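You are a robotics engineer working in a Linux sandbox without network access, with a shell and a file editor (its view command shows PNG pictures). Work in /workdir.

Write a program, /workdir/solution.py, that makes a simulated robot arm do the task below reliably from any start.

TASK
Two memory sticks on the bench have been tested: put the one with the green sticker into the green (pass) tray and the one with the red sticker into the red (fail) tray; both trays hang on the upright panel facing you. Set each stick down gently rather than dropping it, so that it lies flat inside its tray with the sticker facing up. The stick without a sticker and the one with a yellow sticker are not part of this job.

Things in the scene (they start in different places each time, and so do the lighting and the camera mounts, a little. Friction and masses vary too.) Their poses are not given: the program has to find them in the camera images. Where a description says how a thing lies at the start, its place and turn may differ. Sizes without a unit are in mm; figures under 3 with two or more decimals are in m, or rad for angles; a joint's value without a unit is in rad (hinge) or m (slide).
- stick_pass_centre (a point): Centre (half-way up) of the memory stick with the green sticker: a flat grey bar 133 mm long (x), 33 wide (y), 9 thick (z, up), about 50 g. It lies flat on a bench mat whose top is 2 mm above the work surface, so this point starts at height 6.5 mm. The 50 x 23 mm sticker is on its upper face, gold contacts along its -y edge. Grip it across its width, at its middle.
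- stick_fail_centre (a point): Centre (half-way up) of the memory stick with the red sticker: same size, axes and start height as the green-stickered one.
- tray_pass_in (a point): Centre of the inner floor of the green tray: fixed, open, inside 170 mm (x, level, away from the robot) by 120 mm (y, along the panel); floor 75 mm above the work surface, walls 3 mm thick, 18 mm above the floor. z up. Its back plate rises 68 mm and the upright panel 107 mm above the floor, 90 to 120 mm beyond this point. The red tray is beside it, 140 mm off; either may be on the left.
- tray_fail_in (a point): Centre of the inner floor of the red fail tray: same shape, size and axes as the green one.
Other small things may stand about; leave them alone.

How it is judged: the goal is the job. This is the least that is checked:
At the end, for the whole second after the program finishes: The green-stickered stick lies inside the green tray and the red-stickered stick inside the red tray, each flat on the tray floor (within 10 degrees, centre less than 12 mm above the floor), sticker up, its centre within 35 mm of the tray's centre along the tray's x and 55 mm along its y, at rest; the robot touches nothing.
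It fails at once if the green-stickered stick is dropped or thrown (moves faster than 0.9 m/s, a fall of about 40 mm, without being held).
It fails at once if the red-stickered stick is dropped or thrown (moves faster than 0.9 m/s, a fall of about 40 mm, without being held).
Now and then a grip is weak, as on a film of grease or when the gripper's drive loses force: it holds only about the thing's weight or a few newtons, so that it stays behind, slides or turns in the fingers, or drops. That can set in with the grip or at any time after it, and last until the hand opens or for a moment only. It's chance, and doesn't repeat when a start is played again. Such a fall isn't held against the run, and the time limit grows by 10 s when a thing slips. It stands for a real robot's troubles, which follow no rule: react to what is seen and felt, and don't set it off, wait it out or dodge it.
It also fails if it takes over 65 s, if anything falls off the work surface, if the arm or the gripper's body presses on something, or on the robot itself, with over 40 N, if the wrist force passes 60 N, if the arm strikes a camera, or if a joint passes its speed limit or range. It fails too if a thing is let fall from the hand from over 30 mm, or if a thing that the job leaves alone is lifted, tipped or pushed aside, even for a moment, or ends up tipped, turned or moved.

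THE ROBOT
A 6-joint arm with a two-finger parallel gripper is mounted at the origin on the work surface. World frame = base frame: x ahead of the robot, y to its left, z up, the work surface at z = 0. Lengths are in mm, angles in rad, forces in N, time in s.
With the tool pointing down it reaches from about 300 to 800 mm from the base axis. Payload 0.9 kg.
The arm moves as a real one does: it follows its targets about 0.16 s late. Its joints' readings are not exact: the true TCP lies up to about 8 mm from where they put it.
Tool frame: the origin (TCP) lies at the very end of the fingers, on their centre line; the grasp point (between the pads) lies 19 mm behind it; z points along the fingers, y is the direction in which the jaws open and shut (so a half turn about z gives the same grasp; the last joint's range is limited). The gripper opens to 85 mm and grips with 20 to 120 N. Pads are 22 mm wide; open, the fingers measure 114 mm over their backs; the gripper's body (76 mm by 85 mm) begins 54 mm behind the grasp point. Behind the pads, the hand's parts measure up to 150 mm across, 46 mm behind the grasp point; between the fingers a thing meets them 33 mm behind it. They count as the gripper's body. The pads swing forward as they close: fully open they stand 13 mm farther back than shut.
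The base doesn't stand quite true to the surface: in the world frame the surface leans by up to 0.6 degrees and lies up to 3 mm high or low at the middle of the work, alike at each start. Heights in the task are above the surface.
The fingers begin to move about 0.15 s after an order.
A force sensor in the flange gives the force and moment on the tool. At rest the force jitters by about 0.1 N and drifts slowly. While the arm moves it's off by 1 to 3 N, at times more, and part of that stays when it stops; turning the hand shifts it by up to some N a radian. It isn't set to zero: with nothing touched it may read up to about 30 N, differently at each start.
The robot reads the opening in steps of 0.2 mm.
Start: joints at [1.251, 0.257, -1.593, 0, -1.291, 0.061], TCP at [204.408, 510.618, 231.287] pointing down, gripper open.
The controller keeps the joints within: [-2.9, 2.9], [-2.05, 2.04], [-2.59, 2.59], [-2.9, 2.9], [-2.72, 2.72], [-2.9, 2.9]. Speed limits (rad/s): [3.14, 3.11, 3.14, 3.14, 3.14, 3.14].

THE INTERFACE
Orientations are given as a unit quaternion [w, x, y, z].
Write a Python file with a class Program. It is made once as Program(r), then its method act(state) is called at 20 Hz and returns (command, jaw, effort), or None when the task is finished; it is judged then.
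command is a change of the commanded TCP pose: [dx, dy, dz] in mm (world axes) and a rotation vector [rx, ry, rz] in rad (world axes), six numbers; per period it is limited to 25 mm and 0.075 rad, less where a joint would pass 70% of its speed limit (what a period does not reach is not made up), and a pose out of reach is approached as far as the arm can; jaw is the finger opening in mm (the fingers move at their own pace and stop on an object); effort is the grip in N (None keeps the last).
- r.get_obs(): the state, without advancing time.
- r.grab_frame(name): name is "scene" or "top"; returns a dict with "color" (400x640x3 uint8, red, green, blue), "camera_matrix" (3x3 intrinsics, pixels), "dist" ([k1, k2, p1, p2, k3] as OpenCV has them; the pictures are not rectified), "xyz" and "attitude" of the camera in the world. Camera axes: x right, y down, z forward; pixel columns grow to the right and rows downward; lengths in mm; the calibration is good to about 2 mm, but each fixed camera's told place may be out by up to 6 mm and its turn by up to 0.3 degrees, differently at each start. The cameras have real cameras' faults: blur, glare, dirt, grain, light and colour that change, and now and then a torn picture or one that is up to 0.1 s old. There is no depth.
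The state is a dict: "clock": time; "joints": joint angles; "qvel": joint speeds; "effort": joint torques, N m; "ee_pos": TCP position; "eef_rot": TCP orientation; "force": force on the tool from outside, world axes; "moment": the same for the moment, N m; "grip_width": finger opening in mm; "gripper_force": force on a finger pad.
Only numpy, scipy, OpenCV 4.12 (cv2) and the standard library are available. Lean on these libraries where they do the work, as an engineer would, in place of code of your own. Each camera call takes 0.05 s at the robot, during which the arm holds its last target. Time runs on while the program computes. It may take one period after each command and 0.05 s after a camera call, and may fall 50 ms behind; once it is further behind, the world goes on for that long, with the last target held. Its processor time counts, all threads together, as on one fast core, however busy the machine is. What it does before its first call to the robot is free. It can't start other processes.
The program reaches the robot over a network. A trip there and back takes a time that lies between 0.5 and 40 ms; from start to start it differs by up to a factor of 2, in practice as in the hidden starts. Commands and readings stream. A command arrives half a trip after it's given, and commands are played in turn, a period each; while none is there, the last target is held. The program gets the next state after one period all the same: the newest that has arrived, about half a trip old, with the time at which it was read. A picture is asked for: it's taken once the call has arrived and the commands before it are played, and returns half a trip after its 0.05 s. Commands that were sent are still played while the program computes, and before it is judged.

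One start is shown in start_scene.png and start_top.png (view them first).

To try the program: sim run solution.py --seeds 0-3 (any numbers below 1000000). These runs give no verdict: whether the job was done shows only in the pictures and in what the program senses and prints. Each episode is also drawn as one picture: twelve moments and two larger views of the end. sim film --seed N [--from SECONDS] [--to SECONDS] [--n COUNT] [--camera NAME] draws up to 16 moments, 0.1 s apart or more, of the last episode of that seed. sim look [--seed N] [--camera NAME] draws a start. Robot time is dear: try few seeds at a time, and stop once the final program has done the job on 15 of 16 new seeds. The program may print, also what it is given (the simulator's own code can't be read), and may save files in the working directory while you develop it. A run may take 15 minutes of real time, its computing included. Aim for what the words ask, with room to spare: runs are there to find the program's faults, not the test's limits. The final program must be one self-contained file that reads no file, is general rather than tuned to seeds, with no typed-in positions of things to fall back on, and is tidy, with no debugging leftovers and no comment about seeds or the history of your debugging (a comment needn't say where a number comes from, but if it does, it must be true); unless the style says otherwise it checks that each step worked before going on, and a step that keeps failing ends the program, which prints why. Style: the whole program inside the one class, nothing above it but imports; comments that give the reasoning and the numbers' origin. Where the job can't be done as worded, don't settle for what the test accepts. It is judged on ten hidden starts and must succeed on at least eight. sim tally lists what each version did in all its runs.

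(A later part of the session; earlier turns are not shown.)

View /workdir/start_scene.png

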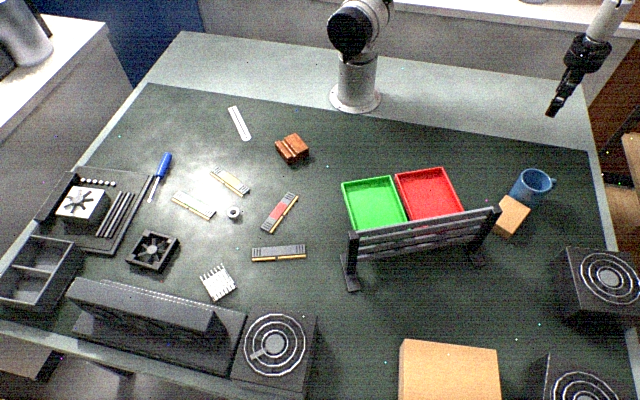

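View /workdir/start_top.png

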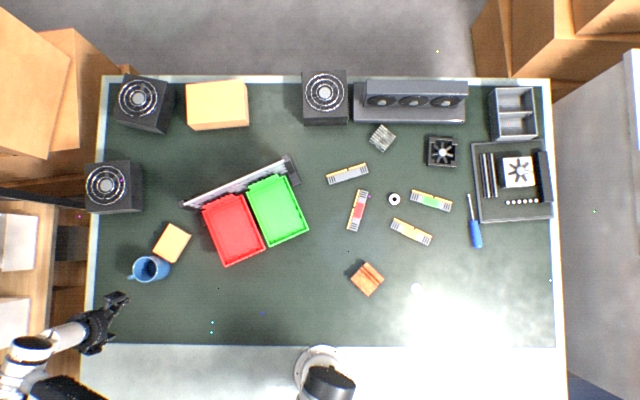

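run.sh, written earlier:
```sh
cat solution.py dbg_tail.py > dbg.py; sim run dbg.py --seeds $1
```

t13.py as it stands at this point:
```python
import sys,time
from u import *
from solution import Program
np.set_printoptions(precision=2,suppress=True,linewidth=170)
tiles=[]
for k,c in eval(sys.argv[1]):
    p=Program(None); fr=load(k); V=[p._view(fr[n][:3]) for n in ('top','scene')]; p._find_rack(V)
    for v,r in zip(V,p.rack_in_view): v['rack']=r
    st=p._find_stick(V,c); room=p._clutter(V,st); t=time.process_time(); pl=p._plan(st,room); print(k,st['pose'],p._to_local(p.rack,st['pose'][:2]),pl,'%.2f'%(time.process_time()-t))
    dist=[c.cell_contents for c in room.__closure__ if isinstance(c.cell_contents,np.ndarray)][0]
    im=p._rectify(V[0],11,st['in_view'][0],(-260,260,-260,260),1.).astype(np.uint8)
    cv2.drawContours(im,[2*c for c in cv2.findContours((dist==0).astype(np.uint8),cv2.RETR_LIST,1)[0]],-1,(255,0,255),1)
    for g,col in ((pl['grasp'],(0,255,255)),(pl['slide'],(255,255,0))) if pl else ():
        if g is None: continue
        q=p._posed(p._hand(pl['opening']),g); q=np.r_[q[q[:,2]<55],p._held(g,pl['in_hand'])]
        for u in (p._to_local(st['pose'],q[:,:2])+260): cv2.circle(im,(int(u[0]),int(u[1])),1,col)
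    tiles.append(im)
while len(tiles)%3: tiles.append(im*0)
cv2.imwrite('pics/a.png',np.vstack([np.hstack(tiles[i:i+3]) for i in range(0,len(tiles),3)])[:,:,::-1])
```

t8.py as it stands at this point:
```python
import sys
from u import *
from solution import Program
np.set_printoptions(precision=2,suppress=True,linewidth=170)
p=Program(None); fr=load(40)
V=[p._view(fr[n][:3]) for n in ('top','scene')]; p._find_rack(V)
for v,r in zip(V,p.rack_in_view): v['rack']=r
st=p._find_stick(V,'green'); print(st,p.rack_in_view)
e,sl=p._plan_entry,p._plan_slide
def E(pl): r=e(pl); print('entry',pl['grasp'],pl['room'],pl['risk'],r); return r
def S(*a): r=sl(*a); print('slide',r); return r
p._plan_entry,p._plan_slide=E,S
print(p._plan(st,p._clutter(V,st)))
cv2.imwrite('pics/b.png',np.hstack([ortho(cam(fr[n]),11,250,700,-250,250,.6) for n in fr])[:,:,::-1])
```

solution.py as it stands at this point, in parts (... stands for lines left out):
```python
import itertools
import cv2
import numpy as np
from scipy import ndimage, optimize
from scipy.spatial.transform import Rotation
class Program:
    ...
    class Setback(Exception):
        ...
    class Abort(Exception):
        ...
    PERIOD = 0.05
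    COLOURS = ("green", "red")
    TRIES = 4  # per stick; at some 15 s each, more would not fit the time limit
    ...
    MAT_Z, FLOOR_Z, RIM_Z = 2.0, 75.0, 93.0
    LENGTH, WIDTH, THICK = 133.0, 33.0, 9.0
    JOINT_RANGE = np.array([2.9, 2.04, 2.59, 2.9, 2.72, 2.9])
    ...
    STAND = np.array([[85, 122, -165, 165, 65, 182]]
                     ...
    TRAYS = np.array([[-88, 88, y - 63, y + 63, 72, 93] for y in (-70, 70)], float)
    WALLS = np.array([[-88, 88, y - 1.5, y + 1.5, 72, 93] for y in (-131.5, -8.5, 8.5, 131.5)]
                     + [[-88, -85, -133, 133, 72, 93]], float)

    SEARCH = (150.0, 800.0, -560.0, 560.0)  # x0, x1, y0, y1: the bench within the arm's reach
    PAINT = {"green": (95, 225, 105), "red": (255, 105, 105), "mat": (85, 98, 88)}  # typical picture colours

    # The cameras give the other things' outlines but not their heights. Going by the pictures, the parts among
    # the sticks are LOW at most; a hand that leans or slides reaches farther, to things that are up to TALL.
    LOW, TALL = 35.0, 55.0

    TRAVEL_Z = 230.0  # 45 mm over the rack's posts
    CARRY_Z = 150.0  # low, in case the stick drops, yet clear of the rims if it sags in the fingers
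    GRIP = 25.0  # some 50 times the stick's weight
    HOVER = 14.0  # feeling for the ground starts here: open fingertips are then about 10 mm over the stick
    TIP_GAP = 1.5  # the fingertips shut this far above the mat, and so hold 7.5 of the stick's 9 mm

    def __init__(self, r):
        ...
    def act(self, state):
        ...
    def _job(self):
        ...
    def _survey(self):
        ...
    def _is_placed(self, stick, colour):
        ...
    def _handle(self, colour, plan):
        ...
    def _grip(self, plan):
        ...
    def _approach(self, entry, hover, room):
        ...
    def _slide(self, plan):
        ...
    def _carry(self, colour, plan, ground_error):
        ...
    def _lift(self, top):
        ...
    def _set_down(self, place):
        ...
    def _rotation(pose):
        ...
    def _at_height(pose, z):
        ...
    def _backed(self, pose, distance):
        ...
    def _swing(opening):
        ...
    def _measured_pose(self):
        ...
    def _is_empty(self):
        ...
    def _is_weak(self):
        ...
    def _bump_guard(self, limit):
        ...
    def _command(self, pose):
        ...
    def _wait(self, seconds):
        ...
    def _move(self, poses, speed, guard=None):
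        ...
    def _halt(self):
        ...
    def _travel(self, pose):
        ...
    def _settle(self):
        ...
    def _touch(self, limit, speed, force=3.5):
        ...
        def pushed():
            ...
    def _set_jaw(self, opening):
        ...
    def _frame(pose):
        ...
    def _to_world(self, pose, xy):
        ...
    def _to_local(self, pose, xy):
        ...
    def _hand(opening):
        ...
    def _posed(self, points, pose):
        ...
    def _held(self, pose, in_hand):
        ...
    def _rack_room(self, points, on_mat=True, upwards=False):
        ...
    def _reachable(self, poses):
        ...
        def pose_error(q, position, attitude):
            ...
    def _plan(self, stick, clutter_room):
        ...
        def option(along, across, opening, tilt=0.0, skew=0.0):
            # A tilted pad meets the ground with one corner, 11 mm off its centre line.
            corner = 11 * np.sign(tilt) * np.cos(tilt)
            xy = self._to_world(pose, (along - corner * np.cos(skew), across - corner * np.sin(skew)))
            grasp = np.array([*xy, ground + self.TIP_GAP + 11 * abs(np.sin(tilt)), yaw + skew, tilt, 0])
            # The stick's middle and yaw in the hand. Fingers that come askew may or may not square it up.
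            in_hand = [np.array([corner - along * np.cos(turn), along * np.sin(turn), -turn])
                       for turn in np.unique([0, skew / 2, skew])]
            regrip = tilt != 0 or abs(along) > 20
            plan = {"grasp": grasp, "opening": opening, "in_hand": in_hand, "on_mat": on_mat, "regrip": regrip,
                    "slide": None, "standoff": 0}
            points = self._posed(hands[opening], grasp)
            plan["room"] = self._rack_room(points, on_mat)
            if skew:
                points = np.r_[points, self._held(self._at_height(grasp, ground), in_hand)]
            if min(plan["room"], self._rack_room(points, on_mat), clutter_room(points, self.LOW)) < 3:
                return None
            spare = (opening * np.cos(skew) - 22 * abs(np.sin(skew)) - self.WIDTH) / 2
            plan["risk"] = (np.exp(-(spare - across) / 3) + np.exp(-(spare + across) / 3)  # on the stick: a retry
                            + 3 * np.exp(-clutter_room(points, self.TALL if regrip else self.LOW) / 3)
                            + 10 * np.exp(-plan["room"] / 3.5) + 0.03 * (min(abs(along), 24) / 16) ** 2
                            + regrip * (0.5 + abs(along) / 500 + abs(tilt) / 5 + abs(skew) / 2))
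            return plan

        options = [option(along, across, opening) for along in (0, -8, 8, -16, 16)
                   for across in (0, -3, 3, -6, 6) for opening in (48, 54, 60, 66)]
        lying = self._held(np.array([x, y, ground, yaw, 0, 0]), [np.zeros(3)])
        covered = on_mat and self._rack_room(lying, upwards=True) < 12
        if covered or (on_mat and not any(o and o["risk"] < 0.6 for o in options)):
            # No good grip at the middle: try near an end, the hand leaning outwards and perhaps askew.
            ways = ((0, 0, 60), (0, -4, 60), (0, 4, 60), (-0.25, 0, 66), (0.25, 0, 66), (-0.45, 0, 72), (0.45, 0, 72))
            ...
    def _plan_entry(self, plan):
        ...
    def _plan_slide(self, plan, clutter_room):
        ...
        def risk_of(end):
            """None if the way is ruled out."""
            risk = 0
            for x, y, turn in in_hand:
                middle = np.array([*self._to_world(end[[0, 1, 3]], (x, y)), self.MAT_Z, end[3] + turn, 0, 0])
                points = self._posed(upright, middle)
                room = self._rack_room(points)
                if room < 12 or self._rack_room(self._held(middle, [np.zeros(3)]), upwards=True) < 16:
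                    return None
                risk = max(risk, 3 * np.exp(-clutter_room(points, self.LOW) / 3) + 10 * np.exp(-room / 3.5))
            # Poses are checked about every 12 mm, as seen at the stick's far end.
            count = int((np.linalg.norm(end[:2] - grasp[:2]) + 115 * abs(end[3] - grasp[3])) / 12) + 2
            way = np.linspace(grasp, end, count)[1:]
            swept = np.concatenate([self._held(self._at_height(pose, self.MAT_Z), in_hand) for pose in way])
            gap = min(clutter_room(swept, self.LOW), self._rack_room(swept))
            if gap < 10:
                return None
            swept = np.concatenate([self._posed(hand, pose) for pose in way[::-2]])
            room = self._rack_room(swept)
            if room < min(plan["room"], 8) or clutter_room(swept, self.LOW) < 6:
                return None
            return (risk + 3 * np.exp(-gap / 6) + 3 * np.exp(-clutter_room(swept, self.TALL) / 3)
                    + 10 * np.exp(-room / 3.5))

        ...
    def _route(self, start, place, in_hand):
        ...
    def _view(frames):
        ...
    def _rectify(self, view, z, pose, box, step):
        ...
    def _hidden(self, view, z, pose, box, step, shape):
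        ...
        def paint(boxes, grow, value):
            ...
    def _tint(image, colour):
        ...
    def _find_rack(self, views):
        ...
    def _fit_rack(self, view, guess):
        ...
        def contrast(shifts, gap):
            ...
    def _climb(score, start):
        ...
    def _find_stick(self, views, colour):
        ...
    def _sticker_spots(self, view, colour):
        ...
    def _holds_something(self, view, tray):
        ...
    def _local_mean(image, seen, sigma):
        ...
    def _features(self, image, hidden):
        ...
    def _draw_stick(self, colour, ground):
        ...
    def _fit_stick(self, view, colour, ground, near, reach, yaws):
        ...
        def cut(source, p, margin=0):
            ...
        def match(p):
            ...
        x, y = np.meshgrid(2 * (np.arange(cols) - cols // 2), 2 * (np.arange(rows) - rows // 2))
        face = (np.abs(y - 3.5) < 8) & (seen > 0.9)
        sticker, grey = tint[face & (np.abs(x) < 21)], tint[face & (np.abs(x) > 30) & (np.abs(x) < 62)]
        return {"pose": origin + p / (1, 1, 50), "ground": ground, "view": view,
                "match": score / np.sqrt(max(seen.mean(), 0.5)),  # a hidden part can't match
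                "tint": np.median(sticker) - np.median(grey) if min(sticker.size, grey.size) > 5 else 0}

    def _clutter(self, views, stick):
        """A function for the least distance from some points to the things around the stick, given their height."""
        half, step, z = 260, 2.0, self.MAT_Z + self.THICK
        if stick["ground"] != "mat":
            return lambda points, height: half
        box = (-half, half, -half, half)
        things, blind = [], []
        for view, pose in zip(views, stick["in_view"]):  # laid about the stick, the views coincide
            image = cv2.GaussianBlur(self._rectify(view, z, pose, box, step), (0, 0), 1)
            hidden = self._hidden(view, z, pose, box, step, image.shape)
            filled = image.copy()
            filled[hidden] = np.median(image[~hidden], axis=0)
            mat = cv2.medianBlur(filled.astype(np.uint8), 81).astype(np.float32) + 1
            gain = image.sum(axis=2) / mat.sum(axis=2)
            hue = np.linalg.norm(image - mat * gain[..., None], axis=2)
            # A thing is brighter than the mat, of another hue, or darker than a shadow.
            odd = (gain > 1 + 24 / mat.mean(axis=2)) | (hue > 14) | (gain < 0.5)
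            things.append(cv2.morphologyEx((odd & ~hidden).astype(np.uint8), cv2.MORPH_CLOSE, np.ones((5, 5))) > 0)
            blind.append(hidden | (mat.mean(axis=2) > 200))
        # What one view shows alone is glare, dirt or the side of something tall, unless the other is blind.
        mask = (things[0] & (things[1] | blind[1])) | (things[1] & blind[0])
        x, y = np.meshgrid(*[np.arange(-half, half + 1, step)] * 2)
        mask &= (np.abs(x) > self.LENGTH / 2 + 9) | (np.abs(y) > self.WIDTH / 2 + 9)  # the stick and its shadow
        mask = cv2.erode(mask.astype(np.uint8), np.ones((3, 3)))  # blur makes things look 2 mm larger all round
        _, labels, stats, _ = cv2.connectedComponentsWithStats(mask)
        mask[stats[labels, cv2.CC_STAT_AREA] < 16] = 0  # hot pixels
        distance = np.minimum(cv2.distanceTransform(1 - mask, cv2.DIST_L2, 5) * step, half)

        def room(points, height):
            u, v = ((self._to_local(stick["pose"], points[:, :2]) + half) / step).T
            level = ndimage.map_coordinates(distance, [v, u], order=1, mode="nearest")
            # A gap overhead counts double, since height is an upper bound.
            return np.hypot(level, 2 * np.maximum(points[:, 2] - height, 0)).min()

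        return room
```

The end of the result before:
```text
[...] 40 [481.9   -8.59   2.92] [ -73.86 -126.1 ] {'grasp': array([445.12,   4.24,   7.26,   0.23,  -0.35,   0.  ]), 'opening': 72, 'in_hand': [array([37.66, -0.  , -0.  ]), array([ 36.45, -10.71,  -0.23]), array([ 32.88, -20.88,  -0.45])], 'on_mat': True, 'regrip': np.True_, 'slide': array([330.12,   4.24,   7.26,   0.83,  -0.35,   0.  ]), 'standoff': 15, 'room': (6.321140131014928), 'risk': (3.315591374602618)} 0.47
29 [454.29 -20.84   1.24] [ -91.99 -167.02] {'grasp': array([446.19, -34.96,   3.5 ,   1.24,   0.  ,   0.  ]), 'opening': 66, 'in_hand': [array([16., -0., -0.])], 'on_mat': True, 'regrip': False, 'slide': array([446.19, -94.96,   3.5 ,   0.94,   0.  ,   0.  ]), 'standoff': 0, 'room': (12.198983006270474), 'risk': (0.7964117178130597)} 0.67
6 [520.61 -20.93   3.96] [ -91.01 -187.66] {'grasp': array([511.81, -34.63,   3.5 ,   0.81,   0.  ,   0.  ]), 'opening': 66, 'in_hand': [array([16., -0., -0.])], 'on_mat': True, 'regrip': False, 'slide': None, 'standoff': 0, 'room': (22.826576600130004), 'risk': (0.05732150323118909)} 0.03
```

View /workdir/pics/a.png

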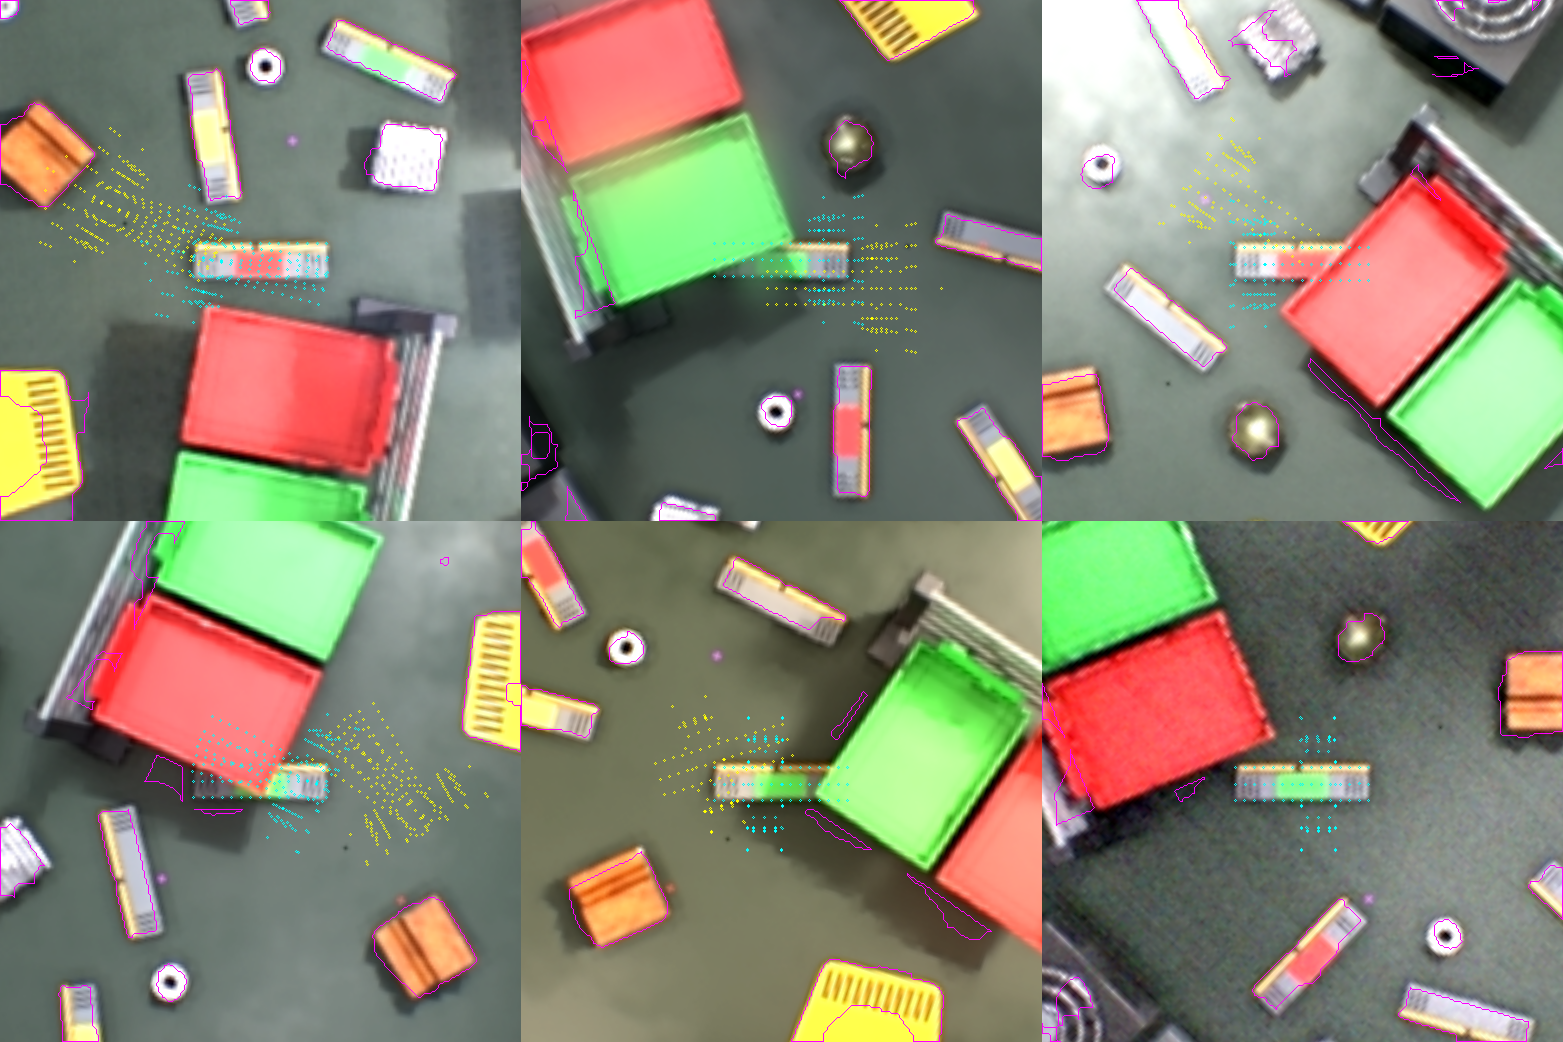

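```bash
cd /workdir; python3 - <<'E'
s=open('solution.py').read()
def rep(a,b):
    global s
    assert s.count(a)==1,(a,s.count(a)); s=s.replace(a,b)
a=s.index('    def _clutter(')
s=s[:a]+'''    def _clutter(self, views, stick):
        """A function for the least distance from some points to the things around the stick.

        Its second argument is the height to assume for the things that are not seen to be flat.
        """
        half, step, z = 260, 2.0, self.MAT_Z + self.THICK
        if stick["ground"] != "mat":
            return lambda points, height: half
        box = (-half, half, -half, half)
        x, y = np.meshgrid(*[np.arange(-half, half + 1, step)] * 2)
        from_rack = np.abs(self._to_local(self.rack, self._to_world(stick["pose"], np.dstack([x, y]))))
        in_shade = np.all(from_rack < (88 + 100, 133 + 100), axis=2)  # the trays cast deep shadows this far
        things, blind, at_mat, above_mat = [], [], [], []
        for view, pose in zip(views, stick["in_view"]):  # laid about the stick, the views coincide
            image, higher = (cv2.GaussianBlur(self._rectify(view, h, pose, box, step), (0, 0), 1) for h in (z, z + 20))
            hidden = self._hidden(view, z, pose, box, step, image.shape)
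            at_mat.append(self._features(image, hidden))
            above_mat.append(self._features(higher, hidden))
            # Over 160 mm most is mat, even where things crowd.
            filled = np.where(hidden[..., None], np.median(image[~hidden], axis=0), image)
            mat = cv2.medianBlur(filled.astype(np.uint8), 81).astype(np.float32) + 1
            gain = image.sum(axis=2) / mat.sum(axis=2)
            hue = np.linalg.norm(image - mat * gain[..., None], axis=2)
            # A thing is brighter than the mat, of another hue, or darker than a shadow.
            odd = (gain > 1 + 24 / mat.mean(axis=2)) | (hue > 14) | ((gain < 0.5) & ~in_shade)
            things.append(cv2.morphologyEx((odd & ~hidden).astype(np.uint8), cv2.MORPH_CLOSE, np.ones((5, 5))) > 0)
            blind.append(hidden | (mat.mean(axis=2) > 200))
        # What one view shows alone is glare, dirt or the side of something tall, unless the other is blind.
        mask = (things[0] & (things[1] | blind[1])) | (things[1] & blind[0])
        mask &= (np.abs(x) > self.LENGTH / 2 + 9) | (np.abs(y) > self.WIDTH / 2 + 9)  # the stick and its shadow
        mask = ndimage.binary_erosion(mask, np.ones((3, 3)))  # blur makes things look 2 mm larger all round
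        labels, count = ndimage.label(mask)
        blobs = np.arange(count + 1)
        mask &= (ndimage.sum(mask, labels, blobs) >= 16)[labels]  # smaller ones are hot pixels

        def likeness(a, b):
            ab, aa, bb = (ndimage.sum(np.sum(p, axis=2), labels, blobs) for p in (a * b, a * a, b * b))
            return ab / (np.sqrt(aa * bb) + 1)

        # A flat thing looks the same in both views at the mat's level, and less so higher up.
        flat = likeness(*at_mat) > np.maximum(likeness(*above_mat) + 0.2, 0.6)
        distances = [np.minimum(cv2.distanceTransform((~m).astype(np.uint8), cv2.DIST_L2, 5) * step, half)
                     for m in (mask, mask & ~flat[labels])]

        def room(points, height):
            u, v = ((self._to_local(stick["pose"], points[:, :2]) + half) / step).T
            # A gap overhead counts double, since the heights are upper bounds.
            return min(np.hypot(ndimage.map_coordinates(distance, [v, u], order=1, mode="nearest"),
                                2 * np.maximum(points[:, 2] - top, 0)).min()
                       for distance, top in zip(distances, (self.FLAT, height)))

        return room
'''
rep('''    # The cameras give the other things' outlines but not their heights. Going by the pictures, the parts among
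    # the sticks are LOW at most; a hand that leans or slides reaches farther, to things that are up to TALL.
    LOW, TALL = 35.0, 55.0
''','''    # The cameras tell only whether a thing is FLAT or not. Going by the pictures, the other parts among the
    # sticks are LOW at most; a hand that leans or slides reaches farther, to things that are up to TALL.
    FLAT, LOW, TALL = 22.0, 35.0, 50.0
''')
rep('''            if min(plan["room"], self._rack_room(points, on_mat), clutter_room(points, self.LOW)) < 3:
''','''            gap = clutter_room(points, self.TALL if tilt else self.LOW)
            if min(gap, self._rack_room(points, on_mat)) < 3:
''')
rep('''                            + 3 * np.exp(-clutter_room(points, self.TALL if regrip else self.LOW) / 3)
                            + 10 * np.exp(-plan["room"] / 3.5) + 0.03 * (min(abs(along), 24) / 16) ** 2
''','''                            + 3 * np.exp(-gap / 3) + 10 * np.exp(-plan["room"] / 3.5)
                            + 0.03 * (min(abs(along), 24) / 16) ** 2
''')
rep('''            room = self._rack_room(swept)
            if room < min(plan["room"], 8) or clutter_room(swept, self.LOW) < 6:
                return None
            return (risk + 3 * np.exp(-gap / 6) + 3 * np.exp(-clutter_room(swept, self.TALL) / 3)
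                    + 10 * np.exp(-room / 3.5))
''','''            room, hand_gap = self._rack_room(swept), clutter_room(swept, self.TALL)
            if room < min(plan["room"], 8) or hand_gap < 6:
                return None
            return risk + 3 * np.exp(-gap / 6) + 3 * np.exp(-hand_gap / 3) + 10 * np.exp(-room / 3.5)
''')
open('solution.py','w').write(s)
for f in ('t7.py','t13.py'):
    t=open(f).read()
    t=t.replace("dist=[c.cell_contents for c in room.__closure__ if isinstance(c.cell_contents,np.ndarray)][0]","dist,d2=[c.cell_contents for c in room.__closure__ if isinstance(c.cell_contents,list)][0]")
    t=t.replace("-1,(255,0,255),1)\n","-1,(255,0,255),1);cv2.drawContours(im,[%d*c for c in cv2.findContours((d2==0).astype(np.uint8),cv2.RETR_LIST,1)[0]],-1,(0,60,255),2)\n"%(1 if f=='t7.py' else 2))
    open(f,'w').write(t)
E
export OMP_NUM_THREADS=1; python3 t7.py "range(56)" | grep -E "SLIDE|NONE|risk 0.[2-9]"; python3 -c "
import cv2; cv2.imwrite('pics/b.png',cv2.imread('pics/a.png')[:1330])"; python3 t13.py "[(205,'red'),(0,'green'),(15,'red'),(40,'green'),(29,'green'),(6,'green')]" | sed 's/np.float64//g'
```

View /workdir/pics/a.png

View /workdir/pics/b.png

```text
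0 | mat d[-1.  2.] risk 0.87 op 60 al -38 rack 25 cl 36 SLIDE [458.19 -47.92   8.66   0.56  -0.49   0.  ] [-30.   -51.96   0.     0.     0.     0.  ] so 0 | mat d[-3.  1.] risk 0.02 op 66 al 0 rack 138 cl 18 1.61s
15 | mat d[ 4. -7.] risk 0.02 op 66 al 8 rack 198 cl 25 | mat d[ 3. -4.] risk 0.96 op 60 al -37 rack 21 cl 41 SLIDE [519.12 -40.88   7.26   1.03  -0.35   0.  ] [  0.  -85.    0.    0.3   0.    0. ] so 0 1.19s
29 | mat d[2. 5.] risk 0.41 op 66 al -16 rack 12 cl 96 SLIDE [446.19 -34.96   3.5    1.24   0.     0.  ] [  0. -60.   0.   0.   0.   0.] so 0 | mat d[3. 4.] risk 0.01 op 66 al 0 rack 272 cl 79 1.09s
40 | mat d[ 0. -0.] risk 2.55 op 66 al -37 rack 7 cl 102 SLIDE [445.38   2.19   7.26   0.03  -0.35   0.  ] [-57.5  -99.59   0.     0.     0.     0.  ] so 30 | mat d[-2. -0.] risk 0.01 op 66 al 0 rack 341 cl 92 1.13s
42 | mat d[ 1. -2.] risk 0.37 op 54 al -16 rack 319 cl 10 | mat d[-0. -1.] risk 0.01 op 66 al 0 rack 104 cl 79 0.87s
51 | mat d[-1. -2.] risk 0.01 op 66 al 0 rack 193 cl 70 | mat d[-1. -2.] risk 0.32 op 54 al 0 rack 421 cl 10 0.81s
205 [497.99 -16.73   0.06] [ -39.64 -188.49] {'grasp': array([459.32, -16.8 ,   8.66,   0.31,  -0.49,   0.  ]), 'opening': 66, 'in_hand': [array([38.29, -0.  , -0.  ]), array([37.91, -5.98, -0.12]), array([ 36.8 , -11.88,  -0.25])], 'on_mat': True, 'regrip': np.True_, 'slide': array([359.73, -74.3 ,   8.66,   0.91,  -0.49,   0.  ]), 'standoff': 60, 'room': (6.035501853573846), 'risk': (3.378918829710904)} 1.73
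0 [490.66 -27.63   3.7 ] [ -64.15 -151.14] {'grasp': array([458.19, -47.92,   8.66,   0.56,  -0.49,   0.  ]), 'opening': 60, 'in_hand': [array([38.29, -0.  , -0.  ])], 'on_mat': True, 'regrip': np.True_, 'slide': array([428.19, -99.88,   8.66,   0.56,  -0.49,   0.  ]), 'standoff': 0, 'room': (25.256738378030715), 'risk': (0.8742072542770025)} 0.60
15 [542.03 -10.71   1.03] [ -28.72 -156.96] {'grasp': array([519.12, -40.88,   7.26,   1.03,  -0.35,   0.  ]), 'opening': 60, 'in_hand': [array([37.66, -0.  , -0.  ])], 'on_mat': True, 'regrip': np.True_, 'slide': array([ 519.12, -125.88,    7.26,    1.33,   -0.35,    0.  ]), 'standoff': 0, 'room': (21.062662408669844), 'risk': (0.9574982508028914)} 0.53
40 [481.9   -8.59   2.92] [ -73.86 -126.1 ] {'grasp': array([445.38,   2.19,   7.26,   0.03,  -0.35,   0.  ]), 'opening': 66, 'in_hand': [array([37.66, -0.  , -0.  ]), array([37.29, -5.98, -0.12]), array([ 36.17, -11.88,  -0.25])], 'on_mat': True, 'regrip': np.True_, 'slide': array([387.88, -97.4 ,   7.26,   0.03,  -0.35,   0.  ]), 'standoff': 30, 'room': (6.694516916011082), 'risk': (2.545726408301976)} 0.40
29 [454.29 -20.84   1.24] [ -91.99 -167.02] {'grasp': array([446.19, -34.96,   3.5 ,   1.24,   0.  ,   0.  ]), 'opening': 66, 'in_hand': [array([16., -0., -0.])], 'on_mat': True, 'regrip': False, 'slide': array([446.19, -94.96,   3.5 ,   1.24,   0.  ,   0.  ]), 'standoff': 0, 'room': (12.198983006270474), 'risk': (0.4114844824979741)} 0.36
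6 [520.61 -20.93   3.96] [ -91.01 -187.66] {'grasp': array([511.81, -34.63,   3.5 ,   0.81,   0.  ,   0.  ]), 'opening': 66, 'in_hand': [array([16., -0., -0.])], 'on_mat': True, 'regrip': False, 'slide': None, 'standoff': 0, 'room': (22.826576600130004), 'risk': (0.05732146321449994)} 0.03
```

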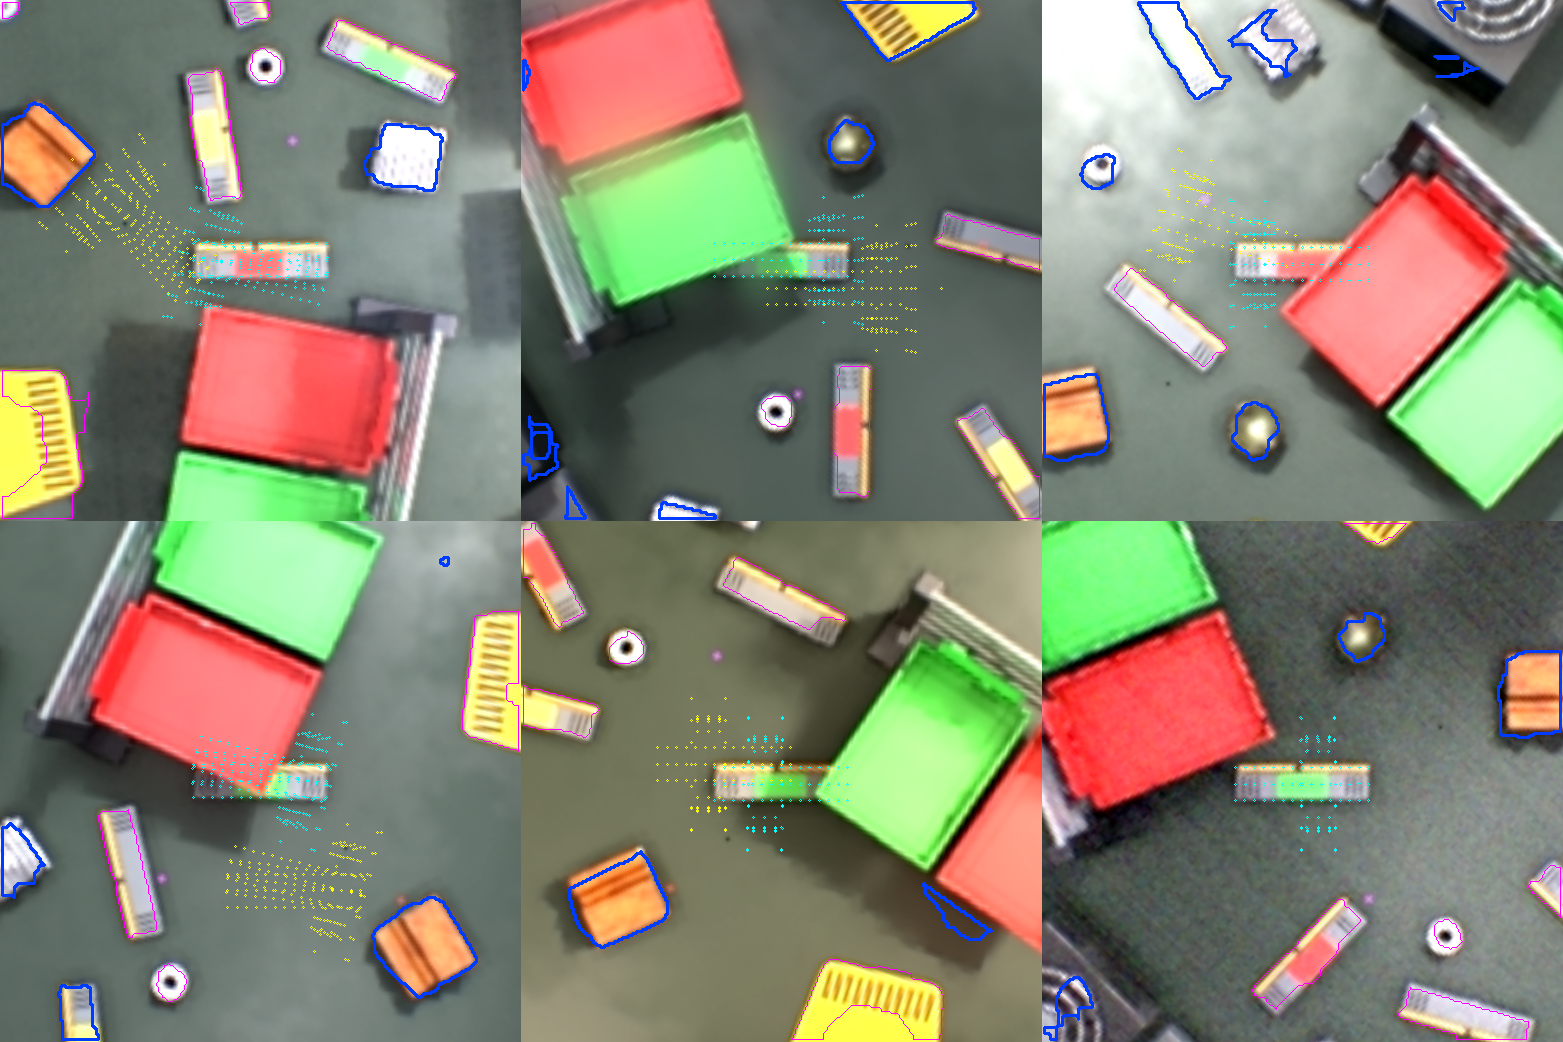

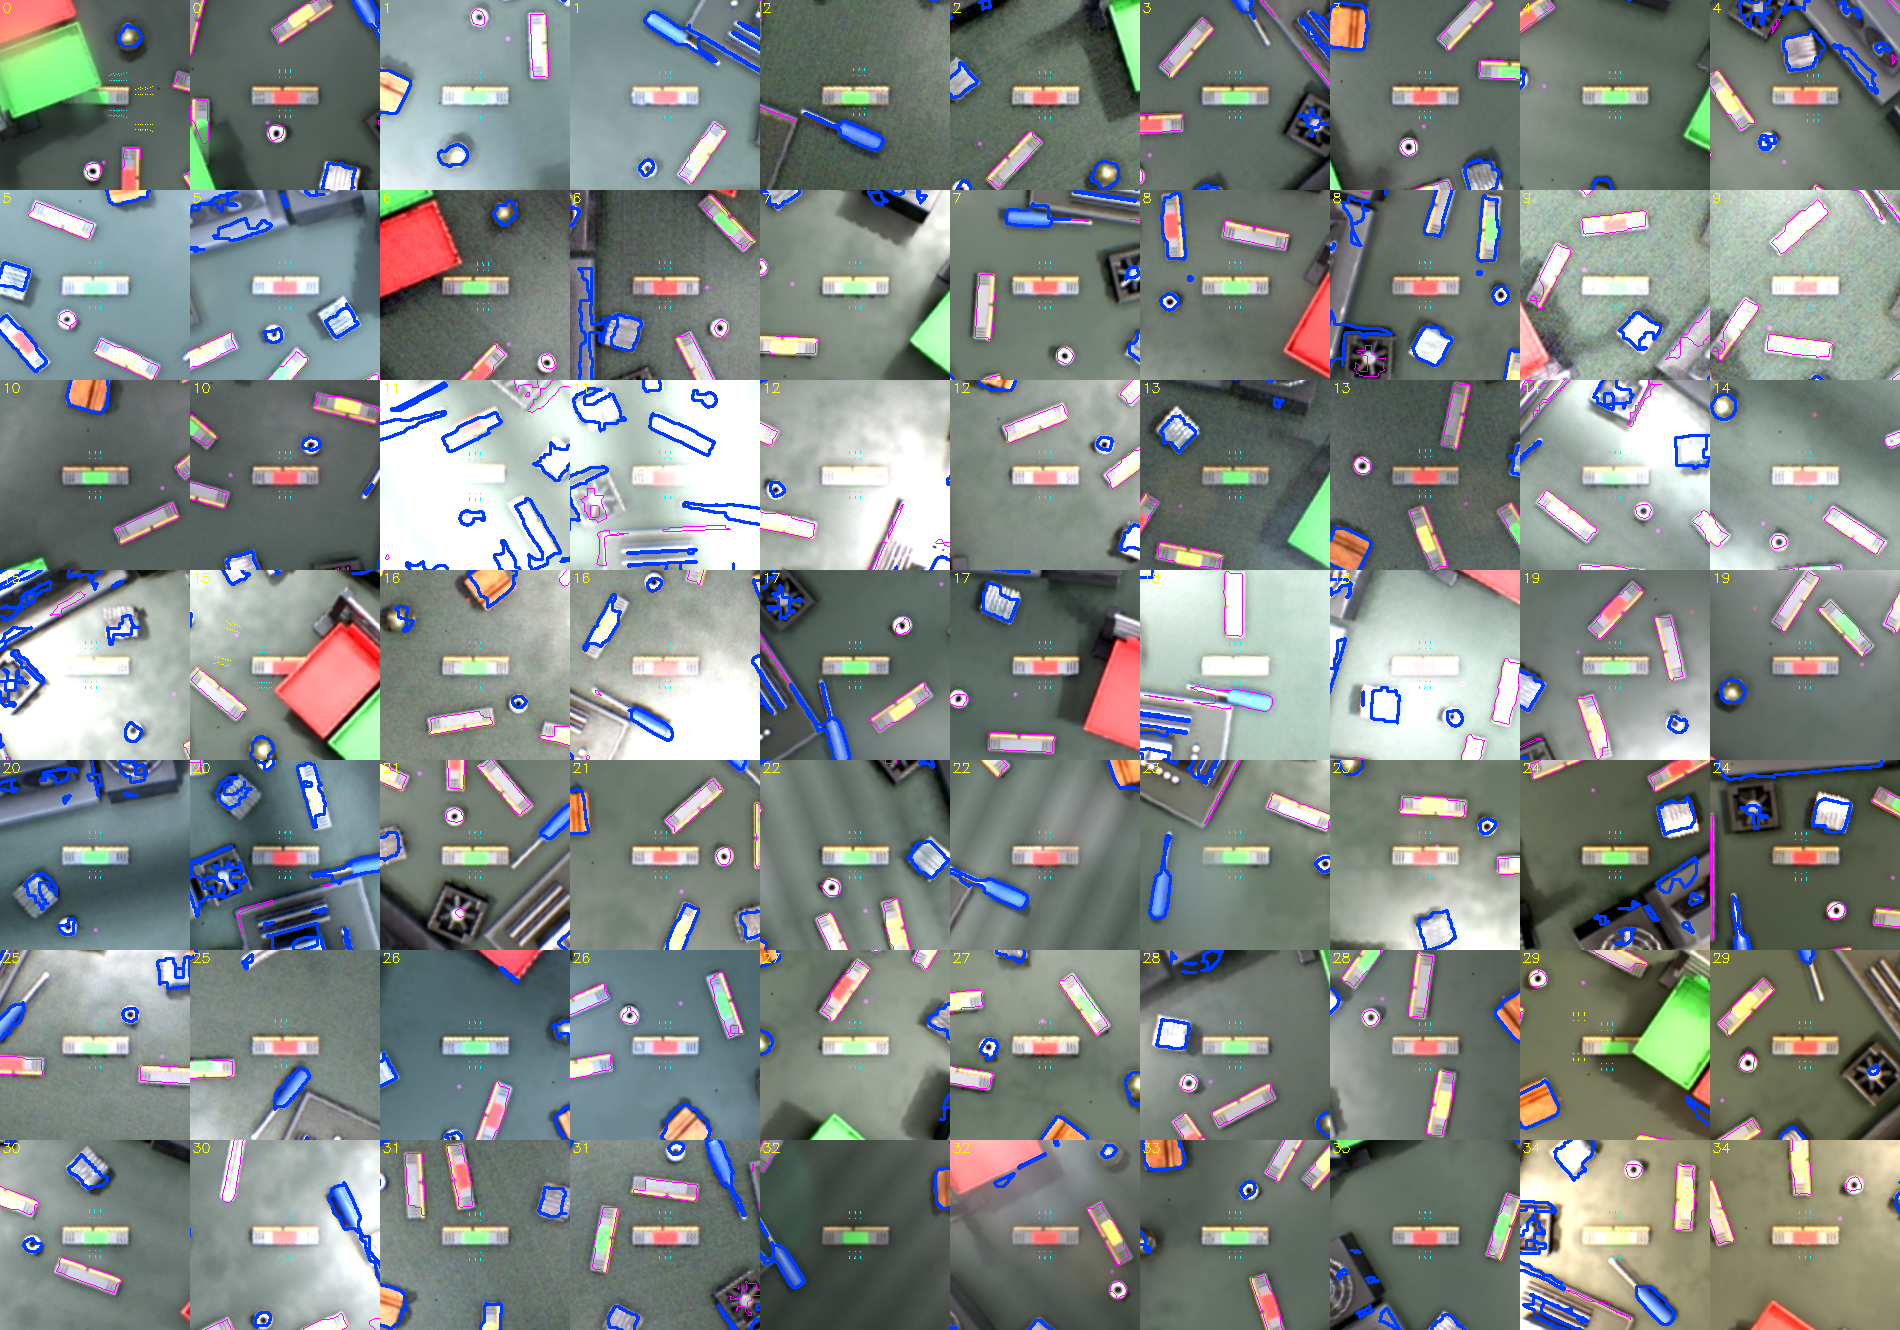

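```bash
cd /workdir; python3 - <<'E'
s=open('solution.py').read()
def rep(a,b):
    global s
    assert s.count(a)==1,(a,s.count(a)); s=s.replace(a,b)
rep('''            hue = np.linalg.norm(image - mat * gain[..., None], axis=2)
            # A thing is brighter than the mat, of another hue, or darker than a shadow.
            odd = (gain > 1 + 24 / mat.mean(axis=2)) | (hue > 14) | ((gain < 0.5) & ~in_shade)
''','''            hue = image - mat * gain[..., None]
            less_green = cv2.GaussianBlur(hue @ np.float32([0.5, -1, 0.5]) / (image.mean(axis=2) + 20), (0, 0), 1.5)
            # A thing is brighter than the mat, of another hue, or dark in a way no shadow is: black or grey.
            odd = ((gain > 1 + 24 / mat.mean(axis=2)) | (np.linalg.norm(hue, axis=2) > 14)
                   | (((gain < 0.5) | (less_green > 0.045)) & ~in_shade))
''')
rep("for opening in (48, 54, 60, 66)]","for opening in (48, 54, 60)]")
open('solution.py','w').write(s)
E
export OMP_NUM_THREADS=1; python3 t7.py "range(56)" | grep -E "SLIDE|NONE|risk 0.[2-9]|risk [1-9]"; python3 t7.py "[3,4,5,7,8,11,15,17,20,21,22,24,29,31,34,35,36,37,41,43,44,53,42,52,45]" >/dev/null
```

View /workdir/pics/a.png

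```text
0 | mat d[-1.  2.] risk 0.87 op 60 al -38 rack 25 cl 36 SLIDE [458.19 -47.92   8.66   0.56  -0.49   0.  ] [-30.   -51.96   0.     0.     0.     0.  ] so 0 | mat d[-3.  1.] risk 0.04 op 60 al 0 rack 138 cl 16 1.78s
15 | mat d[ 4. -7.] risk 0.03 op 60 al 8 rack 199 cl 25 | mat d[ 3. -4.] risk 0.96 op 60 al -37 rack 21 cl 41 SLIDE [519.12 -40.88   7.26   1.03  -0.35   0.  ] [  0.  -85.    0.    0.3   0.    0. ] so 0 1.31s
18 | mat d[5. 1.] risk 0.21 op 60 al 0 rack 385 cl 9 | mat d[4. 2.] risk 0.02 op 60 al 0 rack 98 cl 35 1.07s
29 | mat d[2. 5.] risk 0.43 op 60 al -16 rack 12 cl 95 SLIDE [446.19 -34.96   3.5    1.24   0.     0.  ] [  0. -60.   0.   0.   0.   0.] so 0 | mat d[3. 4.] risk 0.02 op 60 al 0 rack 273 cl 80 1.12s
40 | mat d[ 0. -0.] risk 2.55 op 66 al -37 rack 7 cl 102 SLIDE [445.38   2.19   7.26   0.03  -0.35   0.  ] [-57.5  -99.59   0.     0.     0.     0.  ] so 30 | mat d[-2. -0.] risk 0.02 op 60 al 0 rack 341 cl 90 1.20s
42 | mat d[ 1. -2.] risk 0.37 op 54 al -16 rack 319 cl 10 | mat d[-0. -1.] risk 0.02 op 60 al 0 rack 105 cl 75 0.89s
51 | mat d[-1. -2.] risk 0.02 op 60 al 0 rack 193 cl 73 | mat d[-1. -2.] risk 0.32 op 54 al 0 rack 421 cl 10 0.83s
```

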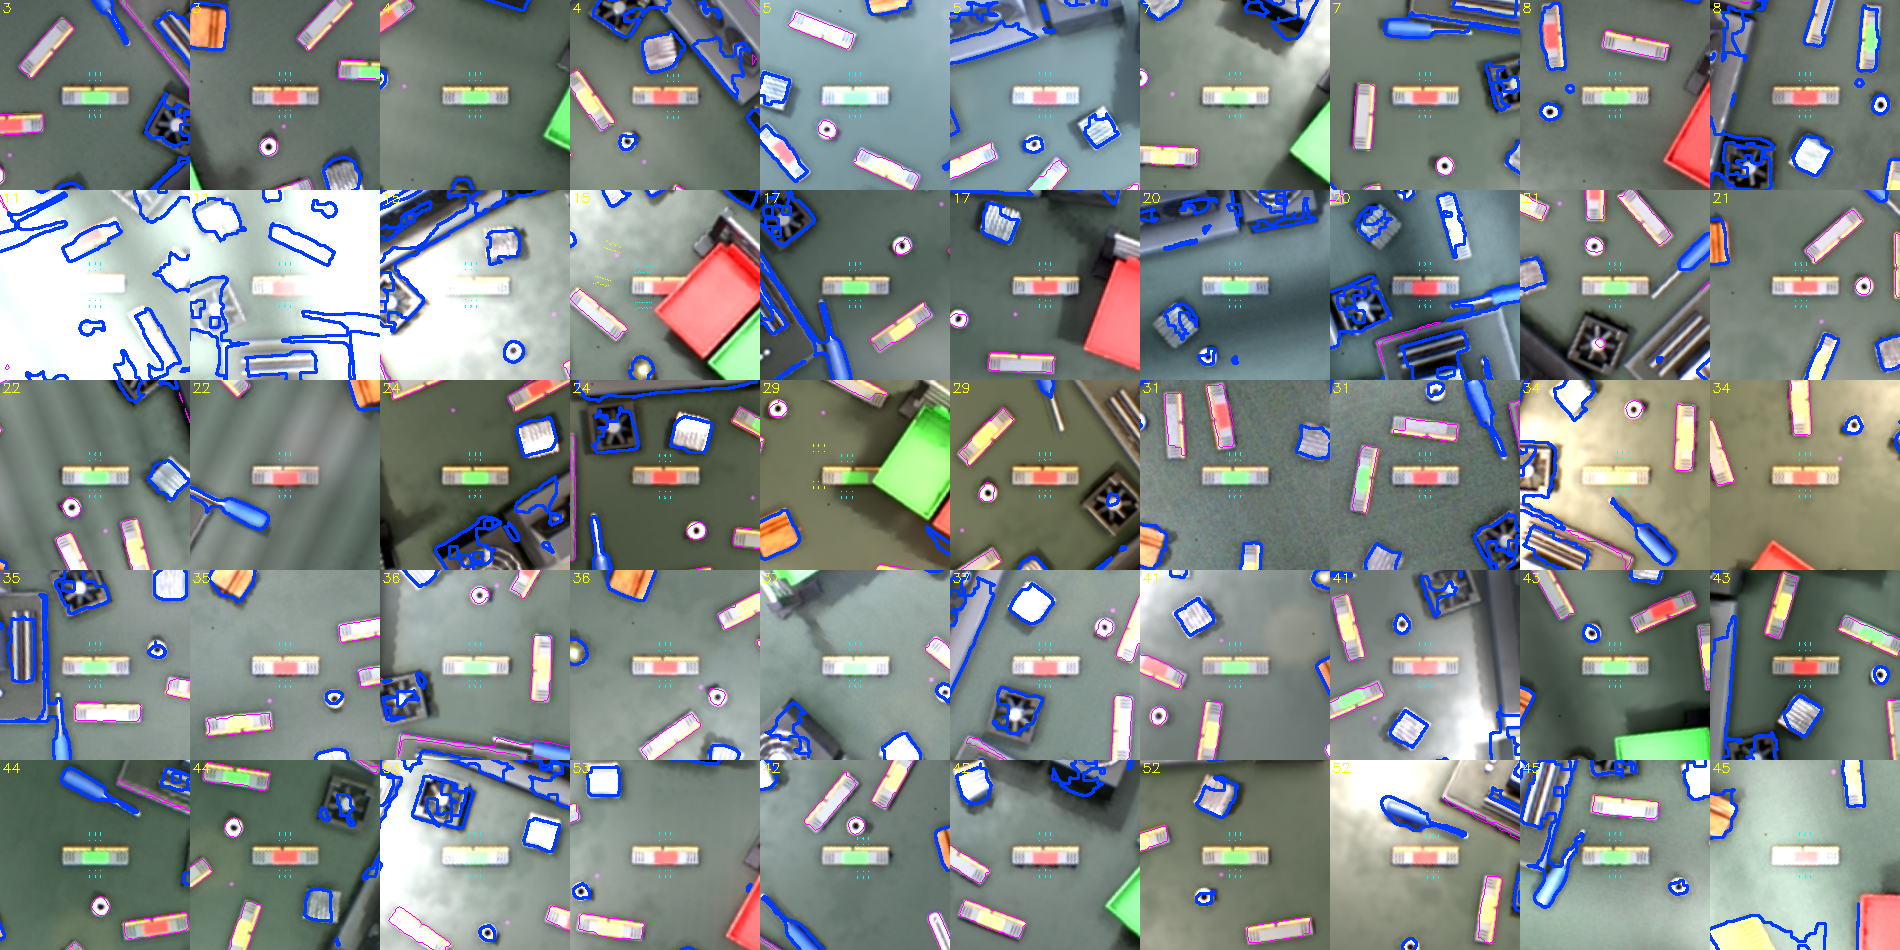

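```bash
cd /workdir; python3 - <<'E'
s=open('solution.py').read()
def rep(a,b):
    global s
    assert s.count(a)==1,(a,s.count(a)); s=s.replace(a,b)
rep('''        mask = ndimage.binary_erosion(mask, np.ones((3, 3)))  # blur makes things look 2 mm larger all round
''','')
rep("blobs) >= 16)","blobs) >= 36)")
rep('''        distances = [np.minimum(cv2.distanceTransform((~m).astype(np.uint8), cv2.DIST_L2, 5) * step, half)
                     for m in (mask, mask & ~flat[labels])]
''','''        # Blur makes things look about a pixel larger all round, so each gap is that much wider.
        distances = [np.minimum(cv2.distanceTransform(free.astype(np.uint8), cv2.DIST_L2, 5) + free, half) * step
                     for free in (~mask, ~mask | flat[labels])]
''')
open('solution.py','w').write(s)
E
export OMP_NUM_THREADS=1; python3 t7.py "list(range(56))+[205]" | grep -E "SLIDE|NONE|risk 0.[2-9]|risk [1-9]"; sh run.sh 205,40,42,51 | cut -c1-330; sim tally | tail -2
```

```text
0 | mat d[-1.  2.] risk 0.87 op 60 al -38 rack 25 cl 28 SLIDE [458.19 -47.92   8.66   0.56  -0.49   0.  ] [-30.   -51.96   0.     0.     0.     0.  ] so 0 | mat d[-3.  1.] risk 0.04 op 60 al 8 rack 143 cl 16 1.62s
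15 | mat d[ 4. -7.] risk 0.03 op 60 al 8 rack 199 cl 25 | mat d[ 3. -4.] risk 0.96 op 60 al -37 rack 21 cl 40 SLIDE [519.12 -40.88   7.26   1.03  -0.35   0.  ] [  0.  -85.    0.    0.3   0.    0. ] so 0 1.26s
18 | mat d[5. 1.] risk 0.21 op 60 al 0 rack 385 cl 9 | mat d[4. 2.] risk 0.02 op 60 al 0 rack 98 cl 35 1.04s
29 | mat d[2. 5.] risk 0.43 op 60 al -16 rack 12 cl 95 SLIDE [446.19 -34.96   3.5    1.24   0.     0.  ] [  0. -60.   0.   0.   0.   0.] so 0 | mat d[3. 4.] risk 0.02 op 60 al 0 rack 273 cl 43 1.16s
40 | mat d[ 0. -0.] risk 2.78 op 66 al -37 rack 7 cl 102 SLIDE [445.38   2.19   7.26   0.03  -0.35   0.  ] [-57.5  -99.59   0.     0.     0.     0.  ] so 30 | mat d[-2. -0.] risk 0.02 op 60 al 0 rack 341 cl 89 1.31s
42 | mat d[ 1. -2.] risk 0.39 op 54 al -16 rack 319 cl 9 | mat d[-0. -1.] risk 0.02 op 60 al 0 rack 105 cl 75 0.91s
51 | mat d[-1. -2.] risk 0.02 op 60 al 0 rack 193 cl 73 | mat d[-1. -2.] risk 0.32 op 54 al 0 rack 421 cl 10 0.84s
205 | mat d[-2. -1.] risk 0.03 op 60 al 0 rack 170 cl 18 | mat d[-0. -1.] risk 3.52 op 66 al -38 rack 6 cl 13 SLIDE [459.32 -16.8    8.66   0.31  -0.49   0.  ] [-99.59 -57.5    0.     0.3    0.     0.  ] so 60 1.93s
seed 205: ran (56.32 s, 6.89 s of it while the program computed)
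  peaks (forces smoothed over 0.04 s; joint_speed as a share of its limit): {'wrist_N': 31.09, 'joint_speed': 0.51}
  printed:
     see green [ 638.99 -207.48    0.49]
     see red [497.86 -16.75   0.06]
    0.0 green {'grasp': array([ 638.99, -207.48,    3.5 ,    0.49,    0.  ,    0.  ]), 'opening': 60.0, 'in_hand': [array([ 0.,  0., -0.])], 'on_mat': 1.0, 'regrip': 0.0, 'slide': None, 'standoff': 0.0, 'room': 169.81, 'risk': 0.03}
      8.6 touch (array([ 639.15, -207.11,    0.72]), -1)
      15.0 touch (array([472.25, 243.79,  78.72]), 1)
     see green in green [-0.45 -0.67] -0.0
     see red [497.89 -16.68   0.06]
    17.7 red {'grasp': array([459.23, -16.73,   8.66,   0.31,  -0.49,   0.  ]), 'opening': 66.0, 'in_hand': [array([38.29, -0.  , -0.  ]), array([37.91, -5.98, -0.12]), array([ 36.8 , -11.88,  -0.25])], 'on_mat': 1.0, 'regrip': 1.0, 'slide': array([359.64, -74.23,   8.66,   0.61,  -0.49,   0.  ]), 'standoff': 60.0, 'room': 5.87,
      30.3 touch (array([462.7 , -15.36,   2.52]), -1)
      33.8 touch (array([359.91, -73.32,   9.51]), 1)
     see green in green [-0.52 -0.61] -0.0
     see red [396.6  -59.19   0.36]
    37.3 red {'grasp': array([396.6 , -59.19,   3.5 ,   0.36,   0.  ,   0.  ]), 'opening': 60.0, 'in_hand': [array([ 0.,  0., -0.])], 'on_mat': 1.0, 'regrip': 0.0, 'slide': None, 'standoff': 0.0, 'room': 50.74, 'risk': 0.02}
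      44.6 touch (array([396.76, -58.9 ,   0.22]), -1)
      50.0 touch (array([506.84, 108.13,  78.75]), 1)
     see green in green [-0.47 -0.61] -0.0
     see red in red [ 2.04 -0.1 ] -0.01
    Done: both sticks are seen lying in their trays.
    logs/r408.544.pkl
seed 40: ran (55.88 s, 5.12 s of it while the program computed)
  peaks (forces smoothed over 0.04 s; joint_speed as a share of its limit): {'wrist_N': 28.07, 'joint_speed': 0.37}
  printed:
     see green [481.89  -8.65   2.92]
     see red [ 335.24 -396.36    5.19]
    0.0 red {'grasp': array([ 335.24, -396.36,    3.5 ,   -1.1 ,    0.  ,    0.  ]), 'opening': 60.0, 'in_hand': [array([ 0.,  0., -0.])], 'on_mat': 1.0, 'regrip': 0.0, 'slide': None, 'standoff': 0.0, 'room': 341.24, 'risk': 0.02}
      8.1 touch (array([ 335.31, -396.14,    2.51]), -1)
      14.7 touch (array([541.98,  62.81,  79.01]), 1)
     see green [481.88  -8.64   2.92]
     see red in red [2.7  0.95] -0.0
    17.8 green {'grasp': array([445.36,   2.14,   7.26,   0.03,  -0.35,   0.  ]), 'opening': 66.0, 'in_hand': [array([37.66, -0.  , -0.  ]), array([37.29, -5.98, -0.12]), array([ 36.17, -11.88,  -0.25])], 'on_mat': 1.0, 'regrip': 1.0, 'slide': array([387.86, -97.45,   7.26,   0.03,  -0.35,   0.  ]), 'standoff': 30.0, 'room': 6.9
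      28.6 touch (array([447.9 ,   2.46,   1.09]), -1)
      32.1 touch (array([388.26, -96.87,   9.  ]), -1)
     see green [ 425.9  -104.01    2.94]
     see red in red [2.81 0.94] -0.0
    35.7 green {'grasp': array([ 425.9 , -104.01,    3.5 ,   -0.2 ,    0.  ,    0.  ]), 'opening': 60.0, 'in_hand': [array([ 0.,  0., -0.])], 'on_mat': 1.0, 'regrip': 0.0, 'slide': None, 'standoff': 0.0, 'room': 26.65, 'risk': 0.03}
      44.2 touch (array([ 426.01, -103.8 ,    0.35]), -1)
      49.9 touch (array([511.01, 199.36,  78.87]), 1)
     see green in green [2.13 1.61] 0.01
     see red in red [2.72 0.97] -0.0
    Done: both sticks are seen lying in their trays.
    logs/r393.675.pkl
seed 42: ran (35.77 s, 3.48 s of it while the program computed)
  peaks (forces smoothed over 0.04 s; joint_speed as a share of its limit): {'wrist_N': 12.98, 'joint_speed': 0.36}
  printed:
     see green [ 462.47 -253.3     2.65]
     see red [625.56 -21.56   1.22]
    0.0 red {'grasp': array([625.56, -21.56,   3.5 ,   1.22,   0.  ,   0.  ]), 'opening': 60.0, 'in_hand': [array([ 0.,  0., -0.])], 'on_mat': 1.0, 'regrip': 0.0, 'slide': None, 'standoff': 0.0, 'room': 104.47, 'risk': 0.02}
      7.1 touch (array([625.73, -21.2 ,  -0.02]), -1)
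      13.0 touch (array([566.39, 343.3 ,  78.68]), 1)
     see green [ 462.51 -253.38    2.65]
     see red in red [ 2.61 -4.72] -0.0
    15.8 green {'grasp': array([ 459.67, -258.66,    3.5 ,   -0.49,    0.  ,    0.  ]), 'opening': 54.0, 'in_hand': [array([ 0.,  0., -0.])], 'on_mat': 1.0, 'regrip': 0.0, 'slide': None, 'standoff': 0.0, 'room': 322.18, 'risk': 0.4}
      23.2 touch (array([ 459.83, -258.32,    2.47]), -1)
      29.6 touch (array([617.99, 213.06,  78.68]), 1)
     see green in green [ 1.79 -2.27] 0.0
     see red in red [ 2.61 -4.73] -0.0
    Done: both sticks are seen lying in their trays.
    logs/r389.147.pkl
seed 51: ran (35.85 s, 2.72 s of it while the program computed)
  peaks (forces smoothed over 0.04 s; joint_speed as a share of its limit): {'wrist_N': 15.07, 'joint_speed': 0.42}
  printed:
     see green [477.31 -95.55   4.62]
     see red [ 480.72 -321.8     4.44]
    0.0 green {'grasp': array([477.31, -95.55,   3.5 ,   1.48,   0.  ,   0.  ]), 'opening': 60.0, 'in_hand': [array([ 0.,  0., -0.])], 'on_mat': 1.0, 'regrip': 0.0, 'slide': None, 'standoff': 0.0, 'room': 193.02, 'risk': 0.02}
      7.2 touch (array([477.43, -95.28,   0.18]), 1)
      13.4 touch (array([527.16, 355.59,  79.06]), -1)
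     see green in green [-3.63  1.23] 0.01
     see red [ 480.76 -321.84    4.44]
    16.1 red {'grasp': array([ 486.53, -323.49,    3.5 ,    1.29,    0.  ,    0.  ]), 'opening': 54.0, 'in_hand': [array([ 0.,  0., -0.])], 'on_mat': 1.0, 'regrip': 0.0, 'slide': None, 'standoff': 0.0, 'room': 420.74, 'risk': 0.32}
      23.5 touch (array([ 486.68, -323.21,    2.64]), 1)
      30.1 touch (array([561.02, 219.77,  78.26]), -1)
     see green in green [-3.63  1.23] 0.01
     see red in red [-5.42  0.97] 0.01
    Done: both sticks are seen lying in their trays.
    logs/r413.878.pkl
seed 40 drawn, picture: /workdir/pics/film_88_40.png
seed 42 drawn, picture: /workdir/pics/film_88_42.png
seed 51 drawn, picture: /workdir/pics/film_88_51.png
seed 205 drawn, picture: /workdir/pics/film_88_205.png
4 run
version 10, dbg.py: 4 runs, on seeds 40,42,51,205; peak wrist force 31 N, highest fall 0 mm, largest shift of a thing to be left alone 0 mm
The program as it stands hasn't run.
```

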